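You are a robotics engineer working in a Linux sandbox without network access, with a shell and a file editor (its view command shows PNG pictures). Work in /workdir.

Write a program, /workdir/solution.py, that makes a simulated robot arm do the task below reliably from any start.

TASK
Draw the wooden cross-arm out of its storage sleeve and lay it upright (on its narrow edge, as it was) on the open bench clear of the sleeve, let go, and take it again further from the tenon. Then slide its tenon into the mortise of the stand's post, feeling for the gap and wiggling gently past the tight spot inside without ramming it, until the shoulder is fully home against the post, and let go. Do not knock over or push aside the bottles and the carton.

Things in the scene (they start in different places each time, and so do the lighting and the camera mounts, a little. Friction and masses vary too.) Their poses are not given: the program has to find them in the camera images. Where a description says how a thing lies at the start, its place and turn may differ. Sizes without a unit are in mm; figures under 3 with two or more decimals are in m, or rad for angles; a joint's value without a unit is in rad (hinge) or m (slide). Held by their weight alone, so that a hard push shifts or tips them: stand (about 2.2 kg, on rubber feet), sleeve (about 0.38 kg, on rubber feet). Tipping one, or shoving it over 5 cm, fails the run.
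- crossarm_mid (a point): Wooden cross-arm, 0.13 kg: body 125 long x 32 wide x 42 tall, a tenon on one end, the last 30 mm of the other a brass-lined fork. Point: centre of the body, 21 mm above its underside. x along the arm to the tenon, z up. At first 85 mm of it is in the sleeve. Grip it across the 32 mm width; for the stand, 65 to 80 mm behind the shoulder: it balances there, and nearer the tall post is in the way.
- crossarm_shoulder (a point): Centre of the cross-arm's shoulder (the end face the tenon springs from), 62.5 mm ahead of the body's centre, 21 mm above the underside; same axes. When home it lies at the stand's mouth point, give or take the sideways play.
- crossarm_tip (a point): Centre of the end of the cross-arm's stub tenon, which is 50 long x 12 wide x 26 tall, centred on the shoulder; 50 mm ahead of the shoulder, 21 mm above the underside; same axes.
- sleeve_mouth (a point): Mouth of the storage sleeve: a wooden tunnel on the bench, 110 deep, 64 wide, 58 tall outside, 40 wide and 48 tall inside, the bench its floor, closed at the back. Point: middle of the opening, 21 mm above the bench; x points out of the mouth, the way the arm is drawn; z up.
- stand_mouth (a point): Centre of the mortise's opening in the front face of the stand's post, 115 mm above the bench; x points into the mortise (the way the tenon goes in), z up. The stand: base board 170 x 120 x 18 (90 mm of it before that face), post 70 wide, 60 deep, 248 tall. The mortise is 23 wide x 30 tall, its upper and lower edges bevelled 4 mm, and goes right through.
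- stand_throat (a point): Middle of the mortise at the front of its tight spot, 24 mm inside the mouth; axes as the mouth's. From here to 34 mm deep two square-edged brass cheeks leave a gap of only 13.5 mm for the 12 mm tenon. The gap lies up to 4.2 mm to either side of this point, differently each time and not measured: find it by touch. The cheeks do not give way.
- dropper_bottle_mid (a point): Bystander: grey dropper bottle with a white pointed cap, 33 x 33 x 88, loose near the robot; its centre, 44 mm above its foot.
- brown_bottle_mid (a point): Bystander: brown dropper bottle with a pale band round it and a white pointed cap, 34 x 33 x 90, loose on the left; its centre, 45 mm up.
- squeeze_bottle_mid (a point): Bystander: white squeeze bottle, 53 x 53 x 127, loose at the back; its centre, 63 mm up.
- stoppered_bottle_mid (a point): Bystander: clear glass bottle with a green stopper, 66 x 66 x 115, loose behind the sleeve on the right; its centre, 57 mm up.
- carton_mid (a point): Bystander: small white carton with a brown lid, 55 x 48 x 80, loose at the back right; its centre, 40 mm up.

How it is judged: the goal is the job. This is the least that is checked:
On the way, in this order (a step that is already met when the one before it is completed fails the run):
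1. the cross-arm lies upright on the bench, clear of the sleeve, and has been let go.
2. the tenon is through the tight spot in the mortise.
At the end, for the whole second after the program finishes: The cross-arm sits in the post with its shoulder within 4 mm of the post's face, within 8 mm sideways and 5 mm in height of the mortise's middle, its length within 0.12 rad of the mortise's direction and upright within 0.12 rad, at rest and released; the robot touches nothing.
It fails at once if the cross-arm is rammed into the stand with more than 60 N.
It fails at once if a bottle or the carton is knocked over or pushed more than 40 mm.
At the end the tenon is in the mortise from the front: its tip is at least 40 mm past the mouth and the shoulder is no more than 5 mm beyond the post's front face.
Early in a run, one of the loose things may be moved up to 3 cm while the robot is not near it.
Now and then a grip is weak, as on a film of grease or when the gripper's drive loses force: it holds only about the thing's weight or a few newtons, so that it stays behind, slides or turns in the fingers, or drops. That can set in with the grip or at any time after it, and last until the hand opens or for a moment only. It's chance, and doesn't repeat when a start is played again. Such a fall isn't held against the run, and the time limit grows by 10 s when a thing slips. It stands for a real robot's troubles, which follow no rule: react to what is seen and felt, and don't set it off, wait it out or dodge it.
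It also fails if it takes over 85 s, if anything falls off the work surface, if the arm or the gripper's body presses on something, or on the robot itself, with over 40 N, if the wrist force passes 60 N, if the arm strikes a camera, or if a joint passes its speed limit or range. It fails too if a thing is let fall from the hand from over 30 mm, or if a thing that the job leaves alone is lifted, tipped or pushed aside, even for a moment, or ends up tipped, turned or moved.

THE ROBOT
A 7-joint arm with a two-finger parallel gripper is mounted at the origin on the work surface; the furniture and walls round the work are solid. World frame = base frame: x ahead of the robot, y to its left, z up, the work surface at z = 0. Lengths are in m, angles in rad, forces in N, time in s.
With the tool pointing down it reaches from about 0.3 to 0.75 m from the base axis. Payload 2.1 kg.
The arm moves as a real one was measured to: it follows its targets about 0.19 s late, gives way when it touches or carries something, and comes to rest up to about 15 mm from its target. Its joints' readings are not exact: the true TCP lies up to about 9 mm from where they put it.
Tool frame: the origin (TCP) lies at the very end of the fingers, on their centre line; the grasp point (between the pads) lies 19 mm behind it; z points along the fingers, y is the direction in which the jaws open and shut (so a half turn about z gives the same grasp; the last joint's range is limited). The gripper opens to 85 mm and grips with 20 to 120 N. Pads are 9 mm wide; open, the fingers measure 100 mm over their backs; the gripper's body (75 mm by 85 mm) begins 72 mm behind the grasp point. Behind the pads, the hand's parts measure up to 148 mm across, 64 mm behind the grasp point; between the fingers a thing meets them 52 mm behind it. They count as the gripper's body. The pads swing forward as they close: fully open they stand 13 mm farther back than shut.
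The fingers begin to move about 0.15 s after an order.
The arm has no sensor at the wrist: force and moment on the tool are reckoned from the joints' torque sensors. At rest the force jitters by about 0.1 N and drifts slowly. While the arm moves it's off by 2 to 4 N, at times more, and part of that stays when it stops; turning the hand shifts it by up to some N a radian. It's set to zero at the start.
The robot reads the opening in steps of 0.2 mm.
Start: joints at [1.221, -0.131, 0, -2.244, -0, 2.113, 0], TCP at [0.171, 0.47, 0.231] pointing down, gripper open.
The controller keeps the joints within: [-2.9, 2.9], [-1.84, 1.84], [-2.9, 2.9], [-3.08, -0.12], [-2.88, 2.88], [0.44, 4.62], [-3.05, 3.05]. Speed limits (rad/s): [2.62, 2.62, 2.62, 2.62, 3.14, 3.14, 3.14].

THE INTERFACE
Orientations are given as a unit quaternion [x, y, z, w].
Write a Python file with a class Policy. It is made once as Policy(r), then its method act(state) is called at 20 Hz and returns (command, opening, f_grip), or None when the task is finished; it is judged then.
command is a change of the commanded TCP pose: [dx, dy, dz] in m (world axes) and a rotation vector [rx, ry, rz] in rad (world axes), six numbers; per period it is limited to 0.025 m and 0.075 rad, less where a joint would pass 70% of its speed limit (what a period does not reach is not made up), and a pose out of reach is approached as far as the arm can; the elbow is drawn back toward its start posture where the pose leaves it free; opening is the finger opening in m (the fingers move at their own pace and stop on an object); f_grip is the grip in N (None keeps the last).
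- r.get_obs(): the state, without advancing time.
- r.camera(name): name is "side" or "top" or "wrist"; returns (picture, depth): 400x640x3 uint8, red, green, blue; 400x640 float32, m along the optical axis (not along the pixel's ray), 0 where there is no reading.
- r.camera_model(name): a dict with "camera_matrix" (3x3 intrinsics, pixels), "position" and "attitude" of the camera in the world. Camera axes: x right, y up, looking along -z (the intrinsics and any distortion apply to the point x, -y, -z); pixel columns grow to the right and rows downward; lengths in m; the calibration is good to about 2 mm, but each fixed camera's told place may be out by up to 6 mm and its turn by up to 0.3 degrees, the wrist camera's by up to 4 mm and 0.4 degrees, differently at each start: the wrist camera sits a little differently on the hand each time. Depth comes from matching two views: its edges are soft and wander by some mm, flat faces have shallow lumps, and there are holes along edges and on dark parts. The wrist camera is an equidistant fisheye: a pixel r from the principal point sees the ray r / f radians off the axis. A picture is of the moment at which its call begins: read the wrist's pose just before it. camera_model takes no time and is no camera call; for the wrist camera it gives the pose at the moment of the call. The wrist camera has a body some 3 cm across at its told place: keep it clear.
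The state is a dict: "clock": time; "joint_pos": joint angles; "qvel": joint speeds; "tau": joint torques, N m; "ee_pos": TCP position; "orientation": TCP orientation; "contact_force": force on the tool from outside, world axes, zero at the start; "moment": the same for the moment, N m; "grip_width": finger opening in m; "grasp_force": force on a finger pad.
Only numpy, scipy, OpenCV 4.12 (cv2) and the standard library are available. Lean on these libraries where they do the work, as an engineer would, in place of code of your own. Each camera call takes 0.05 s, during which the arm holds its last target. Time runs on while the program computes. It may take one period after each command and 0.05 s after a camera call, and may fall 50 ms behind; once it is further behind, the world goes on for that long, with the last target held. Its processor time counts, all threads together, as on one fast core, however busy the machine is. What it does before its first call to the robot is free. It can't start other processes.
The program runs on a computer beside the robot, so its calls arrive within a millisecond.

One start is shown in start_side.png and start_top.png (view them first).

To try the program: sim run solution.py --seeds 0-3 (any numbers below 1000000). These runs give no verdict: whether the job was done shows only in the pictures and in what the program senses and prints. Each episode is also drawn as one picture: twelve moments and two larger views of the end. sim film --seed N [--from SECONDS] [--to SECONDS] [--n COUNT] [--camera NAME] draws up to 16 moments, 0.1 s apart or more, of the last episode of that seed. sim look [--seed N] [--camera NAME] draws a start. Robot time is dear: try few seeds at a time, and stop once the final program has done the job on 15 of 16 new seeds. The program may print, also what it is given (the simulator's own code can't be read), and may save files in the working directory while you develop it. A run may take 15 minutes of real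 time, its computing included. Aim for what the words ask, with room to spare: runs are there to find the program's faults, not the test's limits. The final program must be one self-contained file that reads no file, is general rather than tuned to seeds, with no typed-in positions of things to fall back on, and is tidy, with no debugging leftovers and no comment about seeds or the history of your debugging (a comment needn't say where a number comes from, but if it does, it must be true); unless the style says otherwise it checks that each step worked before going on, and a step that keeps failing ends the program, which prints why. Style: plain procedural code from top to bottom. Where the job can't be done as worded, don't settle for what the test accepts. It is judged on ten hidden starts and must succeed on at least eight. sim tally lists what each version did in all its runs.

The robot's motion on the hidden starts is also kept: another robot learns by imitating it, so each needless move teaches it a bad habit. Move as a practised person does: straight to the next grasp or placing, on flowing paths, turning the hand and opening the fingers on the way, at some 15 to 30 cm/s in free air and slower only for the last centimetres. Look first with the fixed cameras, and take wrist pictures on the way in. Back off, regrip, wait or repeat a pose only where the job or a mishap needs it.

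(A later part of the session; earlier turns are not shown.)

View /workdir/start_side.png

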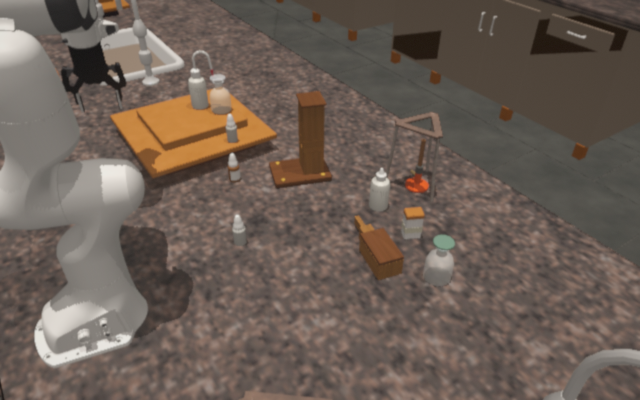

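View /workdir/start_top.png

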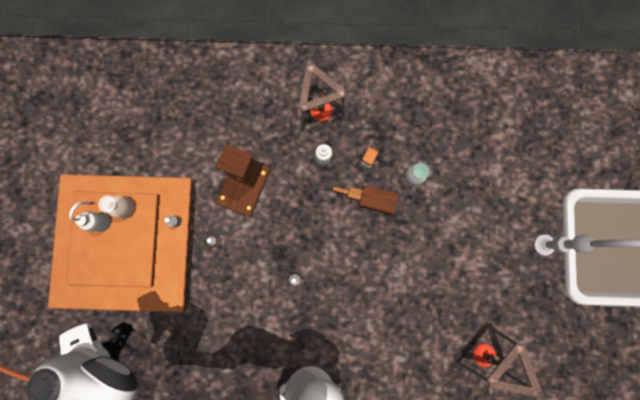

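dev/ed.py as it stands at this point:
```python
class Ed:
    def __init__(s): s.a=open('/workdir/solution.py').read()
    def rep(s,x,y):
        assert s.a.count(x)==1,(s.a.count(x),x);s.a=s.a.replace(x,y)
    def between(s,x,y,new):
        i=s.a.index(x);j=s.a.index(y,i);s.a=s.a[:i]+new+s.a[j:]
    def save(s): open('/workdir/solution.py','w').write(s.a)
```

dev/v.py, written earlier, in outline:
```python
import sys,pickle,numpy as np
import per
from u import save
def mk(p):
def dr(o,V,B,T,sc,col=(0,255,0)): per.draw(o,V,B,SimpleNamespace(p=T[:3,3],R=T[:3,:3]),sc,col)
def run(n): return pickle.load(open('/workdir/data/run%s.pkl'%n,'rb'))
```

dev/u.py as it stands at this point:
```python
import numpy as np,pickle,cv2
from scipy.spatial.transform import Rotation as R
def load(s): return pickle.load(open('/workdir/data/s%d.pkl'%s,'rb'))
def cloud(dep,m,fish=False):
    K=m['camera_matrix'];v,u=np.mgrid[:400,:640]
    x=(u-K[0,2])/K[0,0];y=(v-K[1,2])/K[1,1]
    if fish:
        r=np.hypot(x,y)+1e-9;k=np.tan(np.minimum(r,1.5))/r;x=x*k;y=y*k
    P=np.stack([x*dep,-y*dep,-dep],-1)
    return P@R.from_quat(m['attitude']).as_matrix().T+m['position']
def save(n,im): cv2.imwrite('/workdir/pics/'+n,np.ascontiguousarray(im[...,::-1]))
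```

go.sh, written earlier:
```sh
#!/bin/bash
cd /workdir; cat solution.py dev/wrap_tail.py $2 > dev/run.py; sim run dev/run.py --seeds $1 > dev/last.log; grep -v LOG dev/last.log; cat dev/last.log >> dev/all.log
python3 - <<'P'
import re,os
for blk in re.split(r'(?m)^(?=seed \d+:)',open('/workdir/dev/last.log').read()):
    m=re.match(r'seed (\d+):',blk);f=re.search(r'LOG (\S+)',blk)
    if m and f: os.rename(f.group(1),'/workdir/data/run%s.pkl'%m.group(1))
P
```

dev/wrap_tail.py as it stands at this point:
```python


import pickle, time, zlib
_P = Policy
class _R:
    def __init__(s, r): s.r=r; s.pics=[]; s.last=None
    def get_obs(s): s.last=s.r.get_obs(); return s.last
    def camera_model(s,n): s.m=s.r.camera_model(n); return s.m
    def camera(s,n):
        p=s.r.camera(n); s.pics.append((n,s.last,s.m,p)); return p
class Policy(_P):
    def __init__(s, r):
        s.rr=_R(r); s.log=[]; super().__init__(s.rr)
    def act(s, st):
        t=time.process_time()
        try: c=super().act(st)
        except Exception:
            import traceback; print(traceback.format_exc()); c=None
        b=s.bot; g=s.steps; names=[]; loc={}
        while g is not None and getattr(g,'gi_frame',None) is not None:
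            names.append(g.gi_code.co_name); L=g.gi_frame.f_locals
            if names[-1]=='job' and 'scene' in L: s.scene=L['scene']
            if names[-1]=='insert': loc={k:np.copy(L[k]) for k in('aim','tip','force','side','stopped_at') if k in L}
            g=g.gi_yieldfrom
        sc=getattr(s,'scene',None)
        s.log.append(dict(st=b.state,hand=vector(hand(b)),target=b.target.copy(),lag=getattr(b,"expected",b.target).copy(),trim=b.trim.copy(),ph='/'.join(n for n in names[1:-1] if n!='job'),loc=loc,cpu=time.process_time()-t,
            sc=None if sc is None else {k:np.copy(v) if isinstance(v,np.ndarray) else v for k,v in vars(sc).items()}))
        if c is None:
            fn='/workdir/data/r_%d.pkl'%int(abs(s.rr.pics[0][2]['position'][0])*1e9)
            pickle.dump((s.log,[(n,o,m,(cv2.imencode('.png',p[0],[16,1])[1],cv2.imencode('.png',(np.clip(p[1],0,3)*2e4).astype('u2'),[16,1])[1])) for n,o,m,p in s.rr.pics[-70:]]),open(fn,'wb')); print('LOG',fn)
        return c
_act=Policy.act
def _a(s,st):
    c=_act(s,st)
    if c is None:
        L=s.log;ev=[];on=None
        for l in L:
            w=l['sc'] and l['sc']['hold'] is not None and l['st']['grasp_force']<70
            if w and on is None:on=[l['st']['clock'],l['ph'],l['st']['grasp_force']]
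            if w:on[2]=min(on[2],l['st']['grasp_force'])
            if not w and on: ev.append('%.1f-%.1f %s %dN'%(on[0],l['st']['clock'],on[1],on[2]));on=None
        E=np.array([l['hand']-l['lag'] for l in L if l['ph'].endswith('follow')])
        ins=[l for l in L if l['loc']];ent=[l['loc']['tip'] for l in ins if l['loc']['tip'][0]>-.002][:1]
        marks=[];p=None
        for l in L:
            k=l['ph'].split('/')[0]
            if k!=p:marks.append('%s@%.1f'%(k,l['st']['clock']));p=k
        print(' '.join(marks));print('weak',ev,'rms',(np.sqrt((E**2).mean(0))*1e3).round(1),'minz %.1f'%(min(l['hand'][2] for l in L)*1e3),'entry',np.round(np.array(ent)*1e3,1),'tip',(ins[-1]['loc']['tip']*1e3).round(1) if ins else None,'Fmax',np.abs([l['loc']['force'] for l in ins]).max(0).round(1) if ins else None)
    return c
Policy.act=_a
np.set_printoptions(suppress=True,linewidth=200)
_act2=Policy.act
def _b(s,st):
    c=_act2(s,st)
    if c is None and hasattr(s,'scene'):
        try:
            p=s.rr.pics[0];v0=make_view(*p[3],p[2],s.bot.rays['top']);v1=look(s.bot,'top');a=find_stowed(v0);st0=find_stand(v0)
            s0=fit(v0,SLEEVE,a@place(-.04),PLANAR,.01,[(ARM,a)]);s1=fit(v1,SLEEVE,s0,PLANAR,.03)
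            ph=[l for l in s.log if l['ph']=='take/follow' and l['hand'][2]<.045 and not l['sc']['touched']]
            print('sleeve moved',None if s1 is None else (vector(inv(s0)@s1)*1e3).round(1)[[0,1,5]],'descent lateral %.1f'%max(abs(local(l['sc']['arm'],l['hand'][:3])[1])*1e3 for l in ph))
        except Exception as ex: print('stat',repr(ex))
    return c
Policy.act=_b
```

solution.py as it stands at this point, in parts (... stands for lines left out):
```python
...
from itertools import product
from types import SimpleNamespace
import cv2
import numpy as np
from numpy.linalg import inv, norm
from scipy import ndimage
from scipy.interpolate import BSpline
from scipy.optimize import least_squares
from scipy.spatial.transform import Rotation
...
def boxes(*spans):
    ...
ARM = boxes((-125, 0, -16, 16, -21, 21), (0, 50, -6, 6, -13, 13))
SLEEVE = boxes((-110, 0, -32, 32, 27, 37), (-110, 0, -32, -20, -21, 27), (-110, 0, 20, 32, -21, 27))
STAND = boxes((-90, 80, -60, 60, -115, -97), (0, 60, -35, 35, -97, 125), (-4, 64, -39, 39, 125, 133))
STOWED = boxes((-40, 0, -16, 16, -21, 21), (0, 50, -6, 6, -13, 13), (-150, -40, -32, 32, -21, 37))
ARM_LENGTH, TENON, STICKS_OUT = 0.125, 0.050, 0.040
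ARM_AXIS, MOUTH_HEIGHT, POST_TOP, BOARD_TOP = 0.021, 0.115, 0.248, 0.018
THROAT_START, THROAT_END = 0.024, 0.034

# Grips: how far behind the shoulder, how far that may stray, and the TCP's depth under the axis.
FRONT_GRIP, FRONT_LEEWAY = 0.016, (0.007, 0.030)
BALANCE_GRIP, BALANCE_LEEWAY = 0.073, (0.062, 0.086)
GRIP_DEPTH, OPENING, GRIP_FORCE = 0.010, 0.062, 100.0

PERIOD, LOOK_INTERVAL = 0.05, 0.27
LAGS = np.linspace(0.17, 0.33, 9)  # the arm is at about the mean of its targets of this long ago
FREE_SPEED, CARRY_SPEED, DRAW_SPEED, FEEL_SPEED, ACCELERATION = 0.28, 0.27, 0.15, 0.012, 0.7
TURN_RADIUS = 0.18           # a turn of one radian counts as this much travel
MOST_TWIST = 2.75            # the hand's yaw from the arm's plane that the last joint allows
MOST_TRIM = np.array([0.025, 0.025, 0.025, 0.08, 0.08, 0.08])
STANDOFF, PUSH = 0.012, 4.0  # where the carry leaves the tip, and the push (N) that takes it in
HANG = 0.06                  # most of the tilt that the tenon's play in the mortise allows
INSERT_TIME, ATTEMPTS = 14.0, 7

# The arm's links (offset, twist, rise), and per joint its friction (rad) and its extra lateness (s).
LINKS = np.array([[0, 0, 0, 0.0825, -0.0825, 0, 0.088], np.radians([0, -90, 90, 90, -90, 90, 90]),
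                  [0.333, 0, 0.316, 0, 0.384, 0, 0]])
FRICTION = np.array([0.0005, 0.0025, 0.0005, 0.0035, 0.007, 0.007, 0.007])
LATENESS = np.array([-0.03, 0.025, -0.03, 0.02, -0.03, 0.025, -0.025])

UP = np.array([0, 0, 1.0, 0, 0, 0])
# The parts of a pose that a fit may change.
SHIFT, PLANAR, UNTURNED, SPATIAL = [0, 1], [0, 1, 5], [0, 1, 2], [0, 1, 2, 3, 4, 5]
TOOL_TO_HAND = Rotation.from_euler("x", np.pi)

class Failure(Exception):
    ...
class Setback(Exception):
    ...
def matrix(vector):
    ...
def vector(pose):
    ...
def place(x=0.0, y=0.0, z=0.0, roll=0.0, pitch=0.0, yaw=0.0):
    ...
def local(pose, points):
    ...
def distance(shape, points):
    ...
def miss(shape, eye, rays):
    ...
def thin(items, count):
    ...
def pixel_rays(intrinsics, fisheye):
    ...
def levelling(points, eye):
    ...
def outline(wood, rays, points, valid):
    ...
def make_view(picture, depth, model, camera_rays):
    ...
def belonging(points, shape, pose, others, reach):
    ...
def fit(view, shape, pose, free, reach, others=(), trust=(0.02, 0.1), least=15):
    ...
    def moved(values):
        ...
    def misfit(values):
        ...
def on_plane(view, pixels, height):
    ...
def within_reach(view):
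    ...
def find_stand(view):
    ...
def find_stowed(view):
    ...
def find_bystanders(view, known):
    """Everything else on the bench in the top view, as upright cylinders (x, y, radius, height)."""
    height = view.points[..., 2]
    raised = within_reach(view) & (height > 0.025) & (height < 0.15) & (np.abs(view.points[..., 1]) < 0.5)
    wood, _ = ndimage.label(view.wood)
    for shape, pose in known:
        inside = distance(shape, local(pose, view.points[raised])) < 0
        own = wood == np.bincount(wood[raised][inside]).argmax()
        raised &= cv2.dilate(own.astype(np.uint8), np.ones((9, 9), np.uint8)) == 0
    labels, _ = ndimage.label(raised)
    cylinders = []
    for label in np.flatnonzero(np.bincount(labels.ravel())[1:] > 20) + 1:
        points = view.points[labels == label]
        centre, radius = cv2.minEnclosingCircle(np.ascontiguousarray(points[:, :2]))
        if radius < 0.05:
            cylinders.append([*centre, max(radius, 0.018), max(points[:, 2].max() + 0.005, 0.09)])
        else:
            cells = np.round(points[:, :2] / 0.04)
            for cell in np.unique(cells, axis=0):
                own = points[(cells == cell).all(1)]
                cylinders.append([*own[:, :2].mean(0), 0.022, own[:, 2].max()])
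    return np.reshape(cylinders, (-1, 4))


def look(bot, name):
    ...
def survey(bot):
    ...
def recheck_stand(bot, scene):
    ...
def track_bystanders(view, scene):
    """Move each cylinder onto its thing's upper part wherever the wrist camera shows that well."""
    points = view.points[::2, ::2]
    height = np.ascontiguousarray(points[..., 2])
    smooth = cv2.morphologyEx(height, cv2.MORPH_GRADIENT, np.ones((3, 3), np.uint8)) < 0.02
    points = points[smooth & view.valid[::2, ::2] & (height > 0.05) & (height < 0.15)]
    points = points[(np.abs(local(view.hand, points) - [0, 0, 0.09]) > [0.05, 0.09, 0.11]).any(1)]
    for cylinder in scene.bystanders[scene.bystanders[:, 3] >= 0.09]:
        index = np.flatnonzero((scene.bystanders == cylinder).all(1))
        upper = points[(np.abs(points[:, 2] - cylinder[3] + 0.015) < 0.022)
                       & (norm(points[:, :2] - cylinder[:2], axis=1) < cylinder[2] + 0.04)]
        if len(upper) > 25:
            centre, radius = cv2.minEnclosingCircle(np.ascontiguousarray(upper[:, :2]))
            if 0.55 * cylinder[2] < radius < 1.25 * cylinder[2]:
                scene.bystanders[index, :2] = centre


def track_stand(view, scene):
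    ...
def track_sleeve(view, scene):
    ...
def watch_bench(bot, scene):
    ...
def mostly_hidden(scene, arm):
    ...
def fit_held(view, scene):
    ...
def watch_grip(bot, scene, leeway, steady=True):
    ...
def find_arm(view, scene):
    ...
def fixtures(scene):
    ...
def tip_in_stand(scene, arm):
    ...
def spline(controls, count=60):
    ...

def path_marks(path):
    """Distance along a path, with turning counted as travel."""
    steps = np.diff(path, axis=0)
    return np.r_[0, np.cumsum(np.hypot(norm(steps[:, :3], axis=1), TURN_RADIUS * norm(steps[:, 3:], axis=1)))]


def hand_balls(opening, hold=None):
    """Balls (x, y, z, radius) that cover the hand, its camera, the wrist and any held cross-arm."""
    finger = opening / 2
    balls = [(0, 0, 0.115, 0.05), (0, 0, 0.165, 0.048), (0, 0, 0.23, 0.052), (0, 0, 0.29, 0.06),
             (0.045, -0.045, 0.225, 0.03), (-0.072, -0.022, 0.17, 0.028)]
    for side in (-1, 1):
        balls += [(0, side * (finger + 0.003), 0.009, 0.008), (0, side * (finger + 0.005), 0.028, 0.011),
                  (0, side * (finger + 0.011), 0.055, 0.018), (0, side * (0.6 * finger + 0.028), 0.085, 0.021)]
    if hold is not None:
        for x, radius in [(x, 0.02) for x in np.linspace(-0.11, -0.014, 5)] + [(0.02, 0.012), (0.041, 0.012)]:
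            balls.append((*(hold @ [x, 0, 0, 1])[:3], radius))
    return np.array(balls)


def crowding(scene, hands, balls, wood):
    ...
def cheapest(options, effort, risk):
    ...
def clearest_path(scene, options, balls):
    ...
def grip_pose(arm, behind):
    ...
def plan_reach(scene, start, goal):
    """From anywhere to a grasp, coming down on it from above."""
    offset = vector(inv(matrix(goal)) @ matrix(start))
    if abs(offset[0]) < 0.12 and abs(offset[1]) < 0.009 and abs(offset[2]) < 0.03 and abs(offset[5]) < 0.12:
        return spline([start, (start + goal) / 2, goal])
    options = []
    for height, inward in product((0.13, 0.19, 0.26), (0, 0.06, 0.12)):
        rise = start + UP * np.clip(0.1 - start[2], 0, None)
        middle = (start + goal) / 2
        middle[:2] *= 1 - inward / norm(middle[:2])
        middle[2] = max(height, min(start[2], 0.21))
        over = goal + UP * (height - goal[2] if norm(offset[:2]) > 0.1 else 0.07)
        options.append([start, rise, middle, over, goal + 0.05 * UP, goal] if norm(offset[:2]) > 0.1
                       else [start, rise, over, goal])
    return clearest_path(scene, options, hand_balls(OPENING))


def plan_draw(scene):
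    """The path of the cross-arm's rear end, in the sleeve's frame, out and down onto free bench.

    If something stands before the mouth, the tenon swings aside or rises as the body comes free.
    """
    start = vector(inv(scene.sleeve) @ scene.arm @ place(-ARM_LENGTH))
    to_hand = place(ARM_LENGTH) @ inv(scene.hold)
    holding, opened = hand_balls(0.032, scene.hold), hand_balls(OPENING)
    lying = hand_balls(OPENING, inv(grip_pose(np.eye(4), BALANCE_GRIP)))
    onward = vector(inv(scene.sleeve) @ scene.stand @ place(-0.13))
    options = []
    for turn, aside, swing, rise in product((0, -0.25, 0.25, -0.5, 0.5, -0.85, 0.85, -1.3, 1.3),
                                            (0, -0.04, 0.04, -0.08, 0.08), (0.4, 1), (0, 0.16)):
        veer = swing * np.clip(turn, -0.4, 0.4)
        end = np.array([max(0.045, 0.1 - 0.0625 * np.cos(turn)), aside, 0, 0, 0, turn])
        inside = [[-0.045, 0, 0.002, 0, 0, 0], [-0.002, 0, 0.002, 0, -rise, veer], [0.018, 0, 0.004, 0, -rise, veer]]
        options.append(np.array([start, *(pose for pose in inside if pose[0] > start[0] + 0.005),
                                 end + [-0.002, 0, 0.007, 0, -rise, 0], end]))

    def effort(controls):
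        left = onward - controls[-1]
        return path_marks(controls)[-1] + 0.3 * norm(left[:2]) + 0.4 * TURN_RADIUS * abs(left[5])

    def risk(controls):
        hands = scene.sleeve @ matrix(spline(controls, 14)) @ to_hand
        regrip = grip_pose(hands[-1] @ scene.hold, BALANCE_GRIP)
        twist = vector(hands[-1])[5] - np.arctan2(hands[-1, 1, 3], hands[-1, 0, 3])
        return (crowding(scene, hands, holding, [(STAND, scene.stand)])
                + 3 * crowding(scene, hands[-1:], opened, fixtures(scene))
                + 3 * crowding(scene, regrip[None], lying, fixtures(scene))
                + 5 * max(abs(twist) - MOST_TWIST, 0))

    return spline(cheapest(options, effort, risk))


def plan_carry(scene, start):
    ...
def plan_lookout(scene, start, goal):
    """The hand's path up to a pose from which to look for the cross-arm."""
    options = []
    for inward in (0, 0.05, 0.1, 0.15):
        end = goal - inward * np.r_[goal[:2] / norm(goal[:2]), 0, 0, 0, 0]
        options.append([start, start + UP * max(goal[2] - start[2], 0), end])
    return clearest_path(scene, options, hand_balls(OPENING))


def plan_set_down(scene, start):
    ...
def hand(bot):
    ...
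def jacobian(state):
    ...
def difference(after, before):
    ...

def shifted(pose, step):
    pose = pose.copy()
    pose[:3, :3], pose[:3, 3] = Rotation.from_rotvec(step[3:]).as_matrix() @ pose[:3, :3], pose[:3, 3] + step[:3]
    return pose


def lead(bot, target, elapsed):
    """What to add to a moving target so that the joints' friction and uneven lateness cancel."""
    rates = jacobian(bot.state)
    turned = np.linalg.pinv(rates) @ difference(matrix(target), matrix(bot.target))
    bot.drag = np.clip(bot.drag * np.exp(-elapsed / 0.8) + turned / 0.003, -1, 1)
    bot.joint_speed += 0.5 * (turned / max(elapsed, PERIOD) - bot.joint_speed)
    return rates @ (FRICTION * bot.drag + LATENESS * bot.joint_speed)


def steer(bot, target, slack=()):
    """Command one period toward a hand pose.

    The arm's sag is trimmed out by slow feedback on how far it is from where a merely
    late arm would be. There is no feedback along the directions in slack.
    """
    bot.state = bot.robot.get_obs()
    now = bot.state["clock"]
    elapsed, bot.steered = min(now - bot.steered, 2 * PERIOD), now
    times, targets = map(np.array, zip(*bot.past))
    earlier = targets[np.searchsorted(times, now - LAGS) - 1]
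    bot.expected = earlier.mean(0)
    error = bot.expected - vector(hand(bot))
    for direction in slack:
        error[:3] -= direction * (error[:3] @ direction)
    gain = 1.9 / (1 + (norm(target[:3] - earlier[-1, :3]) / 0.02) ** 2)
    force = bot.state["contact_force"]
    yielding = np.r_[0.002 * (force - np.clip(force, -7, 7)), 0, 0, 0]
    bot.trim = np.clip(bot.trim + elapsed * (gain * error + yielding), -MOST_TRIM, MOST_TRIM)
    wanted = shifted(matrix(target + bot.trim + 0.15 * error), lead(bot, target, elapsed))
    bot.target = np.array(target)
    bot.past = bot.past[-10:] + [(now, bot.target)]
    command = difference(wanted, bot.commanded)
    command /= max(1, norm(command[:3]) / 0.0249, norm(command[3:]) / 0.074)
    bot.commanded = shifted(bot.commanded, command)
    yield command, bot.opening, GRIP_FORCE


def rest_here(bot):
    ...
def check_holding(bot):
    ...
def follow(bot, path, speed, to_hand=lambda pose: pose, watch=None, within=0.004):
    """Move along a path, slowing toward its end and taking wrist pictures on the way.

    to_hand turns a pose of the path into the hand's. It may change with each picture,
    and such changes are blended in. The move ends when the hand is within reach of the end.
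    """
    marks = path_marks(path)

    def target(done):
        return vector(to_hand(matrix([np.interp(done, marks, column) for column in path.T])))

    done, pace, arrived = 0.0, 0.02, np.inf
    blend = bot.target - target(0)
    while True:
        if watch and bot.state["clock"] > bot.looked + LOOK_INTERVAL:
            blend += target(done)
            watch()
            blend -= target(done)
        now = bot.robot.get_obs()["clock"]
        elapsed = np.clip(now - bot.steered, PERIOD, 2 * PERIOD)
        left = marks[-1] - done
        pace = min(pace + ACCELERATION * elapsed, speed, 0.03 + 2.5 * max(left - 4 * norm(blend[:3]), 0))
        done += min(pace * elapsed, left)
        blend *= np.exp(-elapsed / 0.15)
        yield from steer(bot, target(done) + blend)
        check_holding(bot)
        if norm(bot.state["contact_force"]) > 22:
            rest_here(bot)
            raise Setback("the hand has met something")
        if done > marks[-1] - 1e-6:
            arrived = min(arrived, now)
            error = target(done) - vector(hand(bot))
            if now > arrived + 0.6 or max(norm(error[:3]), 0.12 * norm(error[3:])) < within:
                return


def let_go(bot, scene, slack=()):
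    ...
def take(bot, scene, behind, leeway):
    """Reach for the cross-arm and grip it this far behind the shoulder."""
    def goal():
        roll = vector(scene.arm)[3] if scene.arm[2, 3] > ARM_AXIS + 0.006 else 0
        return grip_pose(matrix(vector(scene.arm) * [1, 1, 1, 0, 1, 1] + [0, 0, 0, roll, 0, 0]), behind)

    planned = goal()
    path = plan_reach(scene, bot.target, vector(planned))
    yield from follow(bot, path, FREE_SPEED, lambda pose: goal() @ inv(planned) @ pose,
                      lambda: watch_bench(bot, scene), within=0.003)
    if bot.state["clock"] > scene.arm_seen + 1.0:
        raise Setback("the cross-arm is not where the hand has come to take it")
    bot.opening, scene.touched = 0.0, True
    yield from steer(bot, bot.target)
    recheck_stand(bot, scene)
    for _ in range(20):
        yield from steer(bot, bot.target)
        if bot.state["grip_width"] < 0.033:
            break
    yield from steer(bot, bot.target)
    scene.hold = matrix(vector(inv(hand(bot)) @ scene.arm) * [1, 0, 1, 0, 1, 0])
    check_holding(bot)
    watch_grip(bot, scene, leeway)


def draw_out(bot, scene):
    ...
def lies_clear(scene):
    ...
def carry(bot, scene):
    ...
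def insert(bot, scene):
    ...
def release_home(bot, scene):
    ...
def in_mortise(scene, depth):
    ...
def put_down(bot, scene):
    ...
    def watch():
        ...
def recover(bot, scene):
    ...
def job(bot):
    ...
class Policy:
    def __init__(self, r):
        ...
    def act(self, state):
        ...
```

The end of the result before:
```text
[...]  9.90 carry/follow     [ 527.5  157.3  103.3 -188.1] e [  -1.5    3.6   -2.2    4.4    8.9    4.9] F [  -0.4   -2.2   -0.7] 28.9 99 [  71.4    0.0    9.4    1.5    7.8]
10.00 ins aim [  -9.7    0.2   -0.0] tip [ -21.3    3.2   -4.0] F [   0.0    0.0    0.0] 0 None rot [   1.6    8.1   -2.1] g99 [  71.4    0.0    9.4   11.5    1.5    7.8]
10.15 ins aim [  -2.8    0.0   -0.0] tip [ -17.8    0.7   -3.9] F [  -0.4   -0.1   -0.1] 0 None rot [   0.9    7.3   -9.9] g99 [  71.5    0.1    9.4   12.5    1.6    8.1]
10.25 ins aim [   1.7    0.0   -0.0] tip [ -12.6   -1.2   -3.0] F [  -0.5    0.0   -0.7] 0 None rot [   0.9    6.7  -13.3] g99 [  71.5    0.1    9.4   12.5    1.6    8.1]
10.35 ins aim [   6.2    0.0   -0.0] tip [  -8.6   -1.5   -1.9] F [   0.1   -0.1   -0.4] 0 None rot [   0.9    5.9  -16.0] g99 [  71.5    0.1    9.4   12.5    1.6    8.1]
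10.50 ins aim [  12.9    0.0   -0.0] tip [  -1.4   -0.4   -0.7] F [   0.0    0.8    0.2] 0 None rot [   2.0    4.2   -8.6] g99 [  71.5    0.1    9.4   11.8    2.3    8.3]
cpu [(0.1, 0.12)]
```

```bash
cd /workdir/dev; python3 - <<'E'
from ed import Ed
e=Ed();rep=e.rep;between=e.between
rep("0.28, 0.27, 0.15, 0.012, 0.7","0.27, 0.26, 0.15, 0.012, 0.6")
rep("TURN_RADIUS = 0.18 ","TURN_RADIUS = 0.22 ")
rep("LATENESS = np.array","JOINT_STEP = 0.58 * PERIOD * np.array([2.62, 2.62, 2.62, 2.62, 3.14, 3.14, 3.14])\nLATENESS = np.array")
rep('''def lead(bot, target, elapsed):''','''def lead(bot, target, rates, elapsed):''')
rep("    rates = jacobian(bot.state)\n    turned","    turned")
rep("    wanted = shifted(matrix(target + bot.trim + 0.15 * error), lead(bot, target, elapsed))","    rates = jacobian(bot.state)\n    wanted = shifted(matrix(target + bot.trim + 0.15 * error), lead(bot, target, rates, elapsed))")
rep("command /= max(1, norm(command[:3]) / 0.0249, norm(command[3:]) / 0.074)","command /= max(1, norm(command[:3]) / 0.0249, norm(command[3:]) / 0.074,\n                   *np.abs(np.linalg.pinv(rates) @ command) / JOINT_STEP)")
rep('''def hand_balls(''','''def path_speeds(path, marks, speed):
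    """The speed allowed along a path, braking in time for its bends."""
    steps = np.diff(marks) + 1e-9
    heading = np.diff(path[:, :3], axis=0) / steps[:, None]
    bend = np.r_[0, norm(np.diff(heading, axis=0), axis=1) / steps[1:], 0]
    squared = np.clip(0.6 * ACCELERATION / (bend + 1e-9), 0.04 ** 2, speed ** 2)
    return np.sqrt(np.minimum.accumulate((squared + ACCELERATION * marks)[::-1])[::-1] - ACCELERATION * marks)


def hand_balls(''')
rep("    marks = path_marks(path)\n\n    def target","    marks = path_marks(path)\n    speeds = path_speeds(path, marks, speed)\n\n    def target")
rep("pace = min(pace + ACCELERATION * elapsed, speed, 0.03 + 2.5 * max(left - 4 * norm(blend[:3]), 0))","pace = min(pace + ACCELERATION * elapsed, np.interp(done, marks, speeds),\n                   0.035 + 3 * max(left - 4 * norm(blend[:3]), 0))")
between('''    options = []
    for height, inward in product((0.13''','''    return clearest_path(scene, options, hand_balls(OPENING))''','''    options = []
    for height, over, inward in product((0.13, 0.18, 0.26), (0.085, 0.12, 0.17), (0, 0.06, 0.12)):
        rise = [start + UP * (0.1 - start[2])] if start[2] < 0.08 else []
        middle = (start + goal) / 2
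        middle[:2] *= 1 - inward / norm(middle[:2])
        middle[2] = max(height, min(start[2], 0.19))
        options.append([start, *rise, *([middle] if norm(offset[:2]) > 0.12 else []),
                        goal + over * UP, goal + 0.035 * UP, goal])
''')
rep("0.010, 0.062, 100.0","0.010, 0.066, 100.0")
e.save()
a=open('wrap_tail.py').read()
a=a.replace("print('sleeve moved',None if s1 is None else (vector(inv(s0)@s1)*1e3).round(1)[[0,1,5]],","print('sleeve moved',(vector(inv(ph[0]['sc']['sleeve'])@s.log[-1]['sc']['sleeve'])*1e3).round(1)[[0,1,5]],")
a=a.replace("p=s.rr.pics[0];v0=make_view(*p[3],p[2],s.bot.rays['top']);v1=look(s.bot,'top');a=find_stowed(v0);st0=find_stand(v0)\n","pass\n").replace("            s0=fit(v0,SLEEVE,a@place(-.04),PLANAR,.01,[(ARM,a)]);s1=fit(v1,SLEEVE,s0,PLANAR,.03)\n","")
open('wrap_tail.py','w').write(a)
E
cat > plot.py <<'E'
from v import *
tiles=[]
for n in sys.argv[1:]:
    log,pics=run(n);sc=SimpleNamespace(**log[-1]['sc']);im=np.full((760,620,3),255,'u1')
    px=lambda p:np.c_[310-np.atleast_2d(p)[:,1]*750,680-np.atleast_2d(p)[:,0]*800+0].astype('i4')-[0,30]
    px=lambda p:np.c_[330-np.atleast_2d(p)[:,1]*680,540-np.atleast_2d(p)[:,0]*680].astype('i4')
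    def box(B,T,col):
        for c,h in zip(*B):cv2.polylines(im,[px((c+h*[[1,1,0],[1,-1,0],[-1,-1,0],[-1,1,0]])@T[:3,:3].T+T[:3,3])],True,col)
    box(STAND,sc.stand,(120,60,0));box(SLEEVE,sc.sleeve,(120,60,0))
    for x,y,r,h in sc.bystanders:cv2.circle(im,tuple(px([x,y])[0].tolist()),int(r*680),(0,0,255))
    for l in log[::4]:
        if l['sc']['hold'] is not None:box(ARM,matrix(l['hand'])@l['sc']['hold'],(230,190,120))
    H=np.array([l['hand'] for l in log]);t=np.array([l['st']['clock'] for l in log]);cv2.polylines(im,[px(H)],False,(0,0,0),1,cv2.LINE_AA)
    v=np.r_[0,norm(np.diff(H[:,:3],axis=0),axis=1)/np.maximum(np.diff(t),.01)];k=600/max(t[-1],16)
    for y,col in((v,(255,0,0)),(H[:,2],(0,150,0))):cv2.polylines(im,[np.c_[10+t*k,750-y*900].astype('i4')],False,col,1,cv2.LINE_AA)
    for y in(0,.1,.2,.3):cv2.line(im,(0,int(750-y*900)),(620,int(750-y*900)),(200,200,200))
    cv2.putText(im,n,(5,25),0,.8,(0,0,0));tiles.append(im)
while len(tiles)%3:tiles.append(tiles[0]*0)
save('o.png',np.vstack([np.hstack(tiles[i:i+3]) for i in range(0,len(tiles),3)]))
E
./go.sh 1,7,9,12,14,15; python3 plot.py 1 7 9 12 14 15
```

View /workdir/pics/o.png

```text
seed 1: ran (18.53 s, 1.43 s of it while the program computed)
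  peaks (forces smoothed over 0.04 s; joint_speed as a share of its limit): {'wrist_N': 7.77, 'joint_speed': 0.4}
  printed:
    home: shoulder 2.7 mm from the post, hanging by 0.097 rad
    take@0.1 draw_out@5.4 take@7.4 carry@9.2 insert@11.9 release_home@14.8 @15.8
    weak ['5.7-6.2 draw_out/follow 9N'] rms [ 3.1  3.   3.5 10.9 12.3  8.4] minz 7.5 entry [[-1.9  0.5 -2. ]] tip [48.4 -2.1  0.9] Fmax [3.6 3.8 2. ]
    sleeve moved [-0.9 -3.  -4. ] descent lateral 8.6
seed 7: ran (16.52 s, 1.27 s of it while the program computed)
  peaks (forces smoothed over 0.04 s; joint_speed as a share of its limit): {'wrist_N': 10.24, 'joint_speed': 0.48}
  printed:
    home: shoulder 2.8 mm from the post, hanging by 0.103 rad
    take@0.1 draw_out@4.5 take@6.5 carry@7.8 insert@10.6 release_home@12.8 @13.9
    weak [] rms [ 2.8  2.1  2.5 10.5  9.8  8.6] minz 9.9 entry [[-2.  -0.7 -1.1]] tip [48.3 -2.1 -0.2] Fmax [2.8 2.9 2.3]
    sleeve moved [ 0.4 -0.5  4.4] descent lateral 7.0
seed 9: ran (20.43 s, 1.63 s of it while the program computed)
  peaks (forces smoothed over 0.04 s; joint_speed as a share of its limit): {'wrist_N': 11.15, 'joint_speed': 0.39}
  printed:
    home: shoulder 3.0 mm from the post, hanging by 0.105 rad
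    take@0.1 draw_out@4.8 take@7.4 carry@9.2 insert@11.9 release_home@16.4 @17.5
    weak [] rms [ 3.1  3.1  2.9  9.  12.9  7.6] minz 6.0 entry [[-1.8  0.2  0.3]] tip [47.5 -5.2  2.3] Fmax [6.9 2.9 2.7]
    sleeve moved [  0.2  -3.3 -20.1] descent lateral 7.4
seed 12: ran (19.58 s, 1.58 s of it while the program computed)
  peaks (forces smoothed over 0.04 s; joint_speed as a share of its limit): {'wrist_N': 9.99, 'joint_speed': 0.4}
  printed:
    home: shoulder 2.7 mm from the post, hanging by 0.098 rad
    take@0.1 draw_out@4.7 take@6.5 carry@8.3 insert@11.2 release_home@15.7 @16.7
    weak [] rms [ 2.8  3.   3.8  9.  12.9  7.2] minz 4.2 entry [[-1.6 -1.5 -0.8]] tip [48.  -4.3  1.4] Fmax [7.2 3.4 3.4]
    sleeve moved [1.  0.3 9.6] descent lateral 8.5
seed 14: ran (17.62 s, 1.38 s of it while the program computed)
  peaks (forces smoothed over 0.04 s; joint_speed as a share of its limit): {'wrist_N': 6.69, 'joint_speed': 0.29}
  printed:
    home: shoulder 2.8 mm from the post, hanging by 0.098 rad
    take@0.1 draw_out@5.0 take@8.2 carry@9.6 insert@11.6 release_home@13.9 @14.9
    weak ['5.2-7.8 draw_out/follow 21N'] rms [3.5 2.  3.1 9.9 9.4 8.9] minz 7.0 entry [[ 0.2 -0.3  2.4]] tip [47.   0.3  1.2] Fmax [6.3 1.9 5.7]
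    sleeve moved [-0.6 -3.6 -0.2] descent lateral 8.1
seed 15: ran (17.83 s, 1.38 s of it while the program computed)
  peaks (forces smoothed over 0.04 s; joint_speed as a share of its limit): {'wrist_N': 5.99, 'joint_speed': 0.41}
  printed:
    home: shoulder 2.4 mm from the post, hanging by 0.108 rad
    take@0.1 draw_out@5.0 take@7.0 carry@8.8 insert@11.8 release_home@14.1 @15.2
    weak [] rms [ 3.6  2.8  3.3  9.5 12.7  8.5] minz 5.5 entry [[-0.6 -1.3  0.4]] tip [47.6  0.5  0.5] Fmax [3.  1.3 1.6]
    sleeve moved [-0.7 -0.5  2.8] descent lateral 7.8
seed 1 drawn, picture: /workdir/pics/film_46_1.png
seed 7 drawn, picture: /workdir/pics/film_46_7.png
seed 9 drawn, picture: /workdir/pics/film_46_9.png
seed 12 drawn, picture: /workdir/pics/film_46_12.png
seed 14 drawn, picture: /workdir/pics/film_46_14.png
seed 15 drawn, picture: /workdir/pics/film_46_15.png
6 run
```

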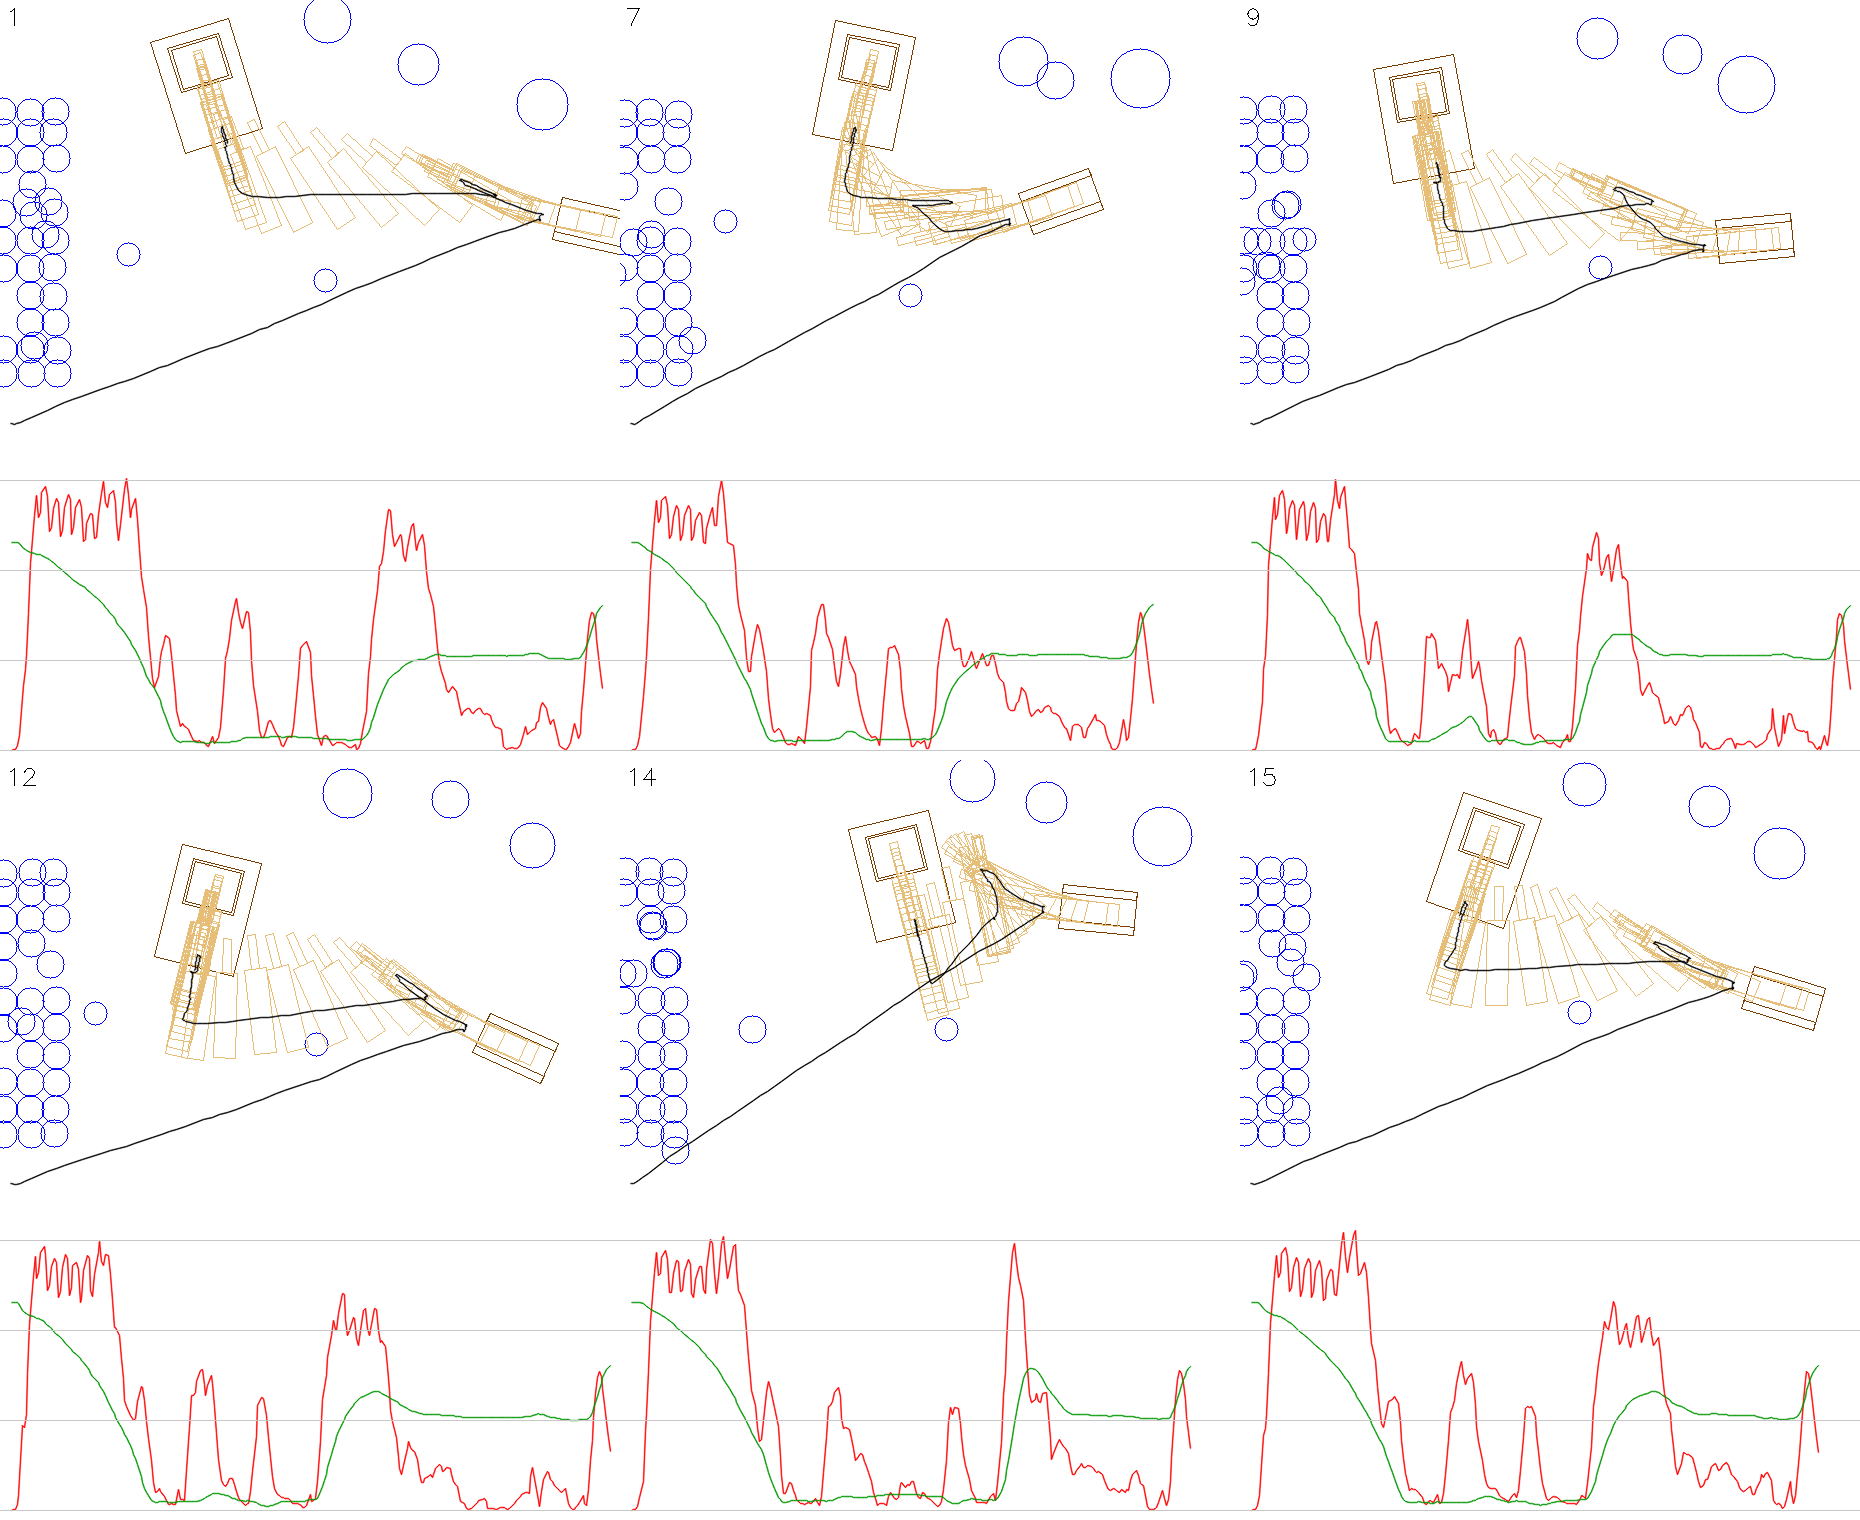

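```bash
cd /workdir/dev; python3 - <<'E'
from ed import Ed
e=Ed();rep=e.rep;between=e.between
rep("as upright cylinders (x, y, radius, height).","as upright cylinders (x, y, radius, height, loose).\n\n    A small thing is one loose cylinder; a large one is covered with several fixed ones.\n    ")
rep("max(points[:, 2].max() + 0.005, 0.09)])","max(points[:, 2].max() + 0.005, 0.09), True])")
rep("0.022, own[:, 2].max()])","0.022, own[:, 2].max(), False])")
rep("np.reshape(cylinders, (-1, 4))","np.reshape(cylinders, (-1, 5))")
rep('''    for cylinder in scene.bystanders[scene.bystanders[:, 3] >= 0.09]:
        index = np.flatnonzero((scene.bystanders == cylinder).all(1))
''','''    for index in np.flatnonzero(scene.bystanders[:, 4]):
        cylinder = scene.bystanders[index]
''')
rep("scene.bystanders[index, :2] = centre","cylinder[:2] = centre")
rep("Move each cylinder onto","Move each loose cylinder onto")
rep("    done, pace, arrived = 0.0, 0.02, np.inf\n","    done, pace, early, arrived = 0.0, 0.02, 0.0, np.inf\n")
rep('''        elapsed = np.clip(now - bot.steered, PERIOD, 2 * PERIOD)
        left =''','''        elapsed = np.clip(now - bot.steered, PERIOD, 2 * PERIOD) - early
        # A command that has to last through a picture as well aims a little further on.
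        early = PERIOD / 2 if watch and now + PERIOD > bot.looked + LOOK_INTERVAL else 0.0
        elapsed += early
        left =''')
rep("pace = min(pace + ACCELERATION * elapsed, np.interp","pace = min(pace + ACCELERATION * elapsed * (left > 0.08 or done < left), np.interp")
rep("lambda: watch_bench(bot, scene), within=0.003)","lambda: watch_bench(bot, scene), within=0.0045)")
rep("return path_marks(controls)[-1] + 0.3 * norm(left[:2]) + 0.4 * TURN_RADIUS * abs(left[5])","return (path_marks(controls)[-1] + 0.05 * abs(controls[-3, 5])\n                + 0.3 * norm(left[:2]) + 0.4 * TURN_RADIUS * abs(left[5]))")
e.save()
E
cat > mkfault.py <<'E'
import sys
from u import load
F=dict(x.split('=') for x in sys.argv[1:])
m={int(abs(load(int(s))['top'][1]['position'][0])*1e9):k for s,k in F.items()}
open('/workdir/dev/fault.py','w').write('FAULTS=%r\n'%m+'''
_act3=Policy.act
def _c(s,st):
    c=_act3(s,st)
    if c is None: return c
    k=FAULTS[int(abs(s.rr.pics[0][2]['position'][0])*1e9)];l=s.log[-1];t=l['st']['clock'];ph=l['ph']
    if not hasattr(s,'t0'): s.t0=None;s.pt={};s.over=False
    s.pt.setdefault(ph.split('/')[0],t);dt=t-s.pt[ph.split('/')[0]];tip=l['loc']['tip'][0] if l['loc'] else -1
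    trig,op,dur={'A':(ph.startswith('draw') and dt>.3,.034,.6),'A2':(ph.startswith('draw') and dt>.3,.033,99),'B':(ph.startswith('carry'),.034,99),
      'C':(ph.startswith('carry') and dt>1.0,.04,.3),'C2':(ph.startswith('carry') and dt>1.4,.033,.3),'C3':(ph.startswith('carry') and dt>.6,.033,.3),'D':(tip>.018,.0318,99),'E':(tip>.036,.0318,99),'F':(tip>-.02,.04,.3),'G':(tip>.006,.04,.3),'H':(ph.startswith('carry') and dt>.8,.0318,99)}[k]
    if s.t0 is None and trig: s.t0=t;print('fault',k,'at',t)
    if s.t0 is not None and not s.over:
        if c[1]>0 or t>s.t0+dur: s.over=True
        else: return c[0],op,c[2]
    return c
Policy.act=_c
''')
E
python3 mkfault.py 0=A 2=B 3=C 4=D 5=E 8=F; ./go.sh 0,2,3,4,5,8 dev/fault.py
```

```text
seed 0: ran (20.72 s, 1.77 s of it while the program computed)
  peaks (forces smoothed over 0.04 s; joint_speed as a share of its limit): {'wrist_N': 9.18, 'joint_speed': 0.46}
  printed:
    fault A at 5.15
    5.4 s: the cross-arm has slipped in the fingers
    home: shoulder 3.0 mm from the post, hanging by 0.098 rad
    take@0.1 draw_out@4.8 recover@5.5 take@6.0 draw_out@7.1 take@8.7 carry@9.9 insert@12.7 release_home@16.6 @17.6
    weak ['5.3-5.5 draw_out/follow 0N', '7.3-7.8 draw_out/follow 5N', '10.2-16.6 carry/follow 26N'] rms [3.  2.  2.1 9.8 9.7 8.8] minz 8.2 entry [[-0.2 -0.7  0.1]] tip [48.6  3.5  0.8] Fmax [4.1 2.5 1.5]
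    sleeve moved [ 0.2 -0.6  5.2] descent lateral 6.0
seed 2: ran (20.96 s, 1.71 s of it while the program computed)
  peaks (forces smoothed over 0.04 s; joint_speed as a share of its limit): {'wrist_N': 7.64, 'joint_speed': 0.47}
  printed:
    fault B at 8.2
    8.8 s: the cross-arm has slipped in the fingers
    home: shoulder 2.5 mm from the post, hanging by 0.100 rad
    take@0.1 draw_out@4.8 take@6.4 carry@8.2 recover@8.8 take@9.3 carry@11.8 insert@14.6 release_home@16.9 @17.9
    weak ['8.4-8.8 carry/follow 0N'] rms [3.7 1.9 2.6 6.8 9.1 8.2] minz 7.8 entry [[-1.7 -0.8 -0.8]] tip [48.2 -0.6 -0. ] Fmax [3.1 1.2 2.1]
    sleeve moved [-0.8  0.4  0.8] descent lateral 4.9
seed 3: ran (13.5 s, 1.2 s of it while the program computed)
  peaks (forces smoothed over 0.04 s; joint_speed as a share of its limit): {'wrist_N': 7.9, 'joint_speed': 0.42}
  printed:
    fault C at 9.95
    10.3 s: the cross-arm has slipped in the fingers
    stopped: the cross-arm has fallen on its side
    take@0.1 draw_out@5.4 take@7.3 carry@8.9 recover@10.4 @10.9
    weak ['10.2-10.4 carry/follow 0N'] rms [ 3.2  3.1  2.8 11.1 11.3  6.2] minz 9.7 entry [] tip None Fmax None
    sleeve moved [-0.2 -0.2 -0.7] descent lateral 4.6
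seed 4: ran (25.09 s, 2.19 s of it while the program computed)
  peaks (forces smoothed over 0.04 s; joint_speed as a share of its limit): {'wrist_N': 8.27, 'joint_speed': 0.44}
  printed:
    9.2 s: the cross-arm has slipped in the fingers
    fault D at 16.7
    home: shoulder 2.7 mm from the post, hanging by 0.100 rad
    take@0.1 draw_out@5.4 take@7.3 carry@8.7 recover@9.3 take@9.9 carry@12.7 insert@15.8 release_home@20.5 @21.6
    weak ['8.8-9.3 carry/follow 11N', '16.9-20.5 insert 5N'] rms [ 4.2  2.7  3.4  8.6 10.9  6.9] minz 10.6 entry [[-1.9 -1.3 -1. ]] tip [48.7 -2.2  3.7] Fmax [5.6 2.4 1.7]
    sleeve moved [ 0.1 -0.5  1. ] descent lateral 4.4
seed 5: ran (18.93 s, 1.53 s of it while the program computed)
  peaks (forces smoothed over 0.04 s; joint_speed as a share of its limit): {'wrist_N': 7.32, 'joint_speed': 0.43}
  printed:
    fault E at 14.6083
    home: shoulder 2.6 mm from the post, hanging by 0.103 rad
    take@0.1 draw_out@5.6 take@8.1 carry@9.6 insert@12.8 release_home@15.1 @16.2
    weak ['14.8-15.1 insert 6N'] rms [ 3.   2.9  3.2  9.9 10.7  9. ] minz 12.0 entry [[-0.9  0.2 -0.1]] tip [47.9 -0.8 -0. ] Fmax [4.4 1.3 3.5]
    sleeve moved [-1.4 -2.5 -4.6] descent lateral 7.2
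seed 8: ran (23.75 s, 1.9 s of it while the program computed)
  peaks (forces smoothed over 0.04 s; joint_speed as a share of its limit): {'wrist_N': 8.58, 'joint_speed': 0.43}
  printed:
    fault F at 10.55
    11.0 s: the cross-arm has slipped in the fingers
    home: shoulder 2.5 mm from the post, hanging by 0.100 rad
    take@0.1 draw_out@4.9 take@6.5 carry@7.8 insert@10.4 recover@11.1 take@11.7 carry@14.1 insert@15.6 release_home@19.4 @20.6
    weak ['9.7-9.8 carry/follow 8N', '10.8-11.1 insert 0N'] rms [3.3 2.  3.1 8.3 9.8 9.1] minz 10.4 entry [[-0.8  4.3 -0.9]] tip [48.2 -4.7  1.7] Fmax [6.  3.  1.7]
    sleeve moved [-0.7  0.3  4.3] descent lateral 5.2
seed 0 drawn, picture: /workdir/pics/film_52_0.png
seed 2 drawn, picture: /workdir/pics/film_52_2.png
seed 3 drawn, picture: /workdir/pics/film_52_3.png
seed 4 drawn, picture: /workdir/pics/film_52_4.png
seed 5 drawn, picture: /workdir/pics/film_52_5.png
seed 8 drawn, picture: /workdir/pics/film_52_8.png
6 run
```

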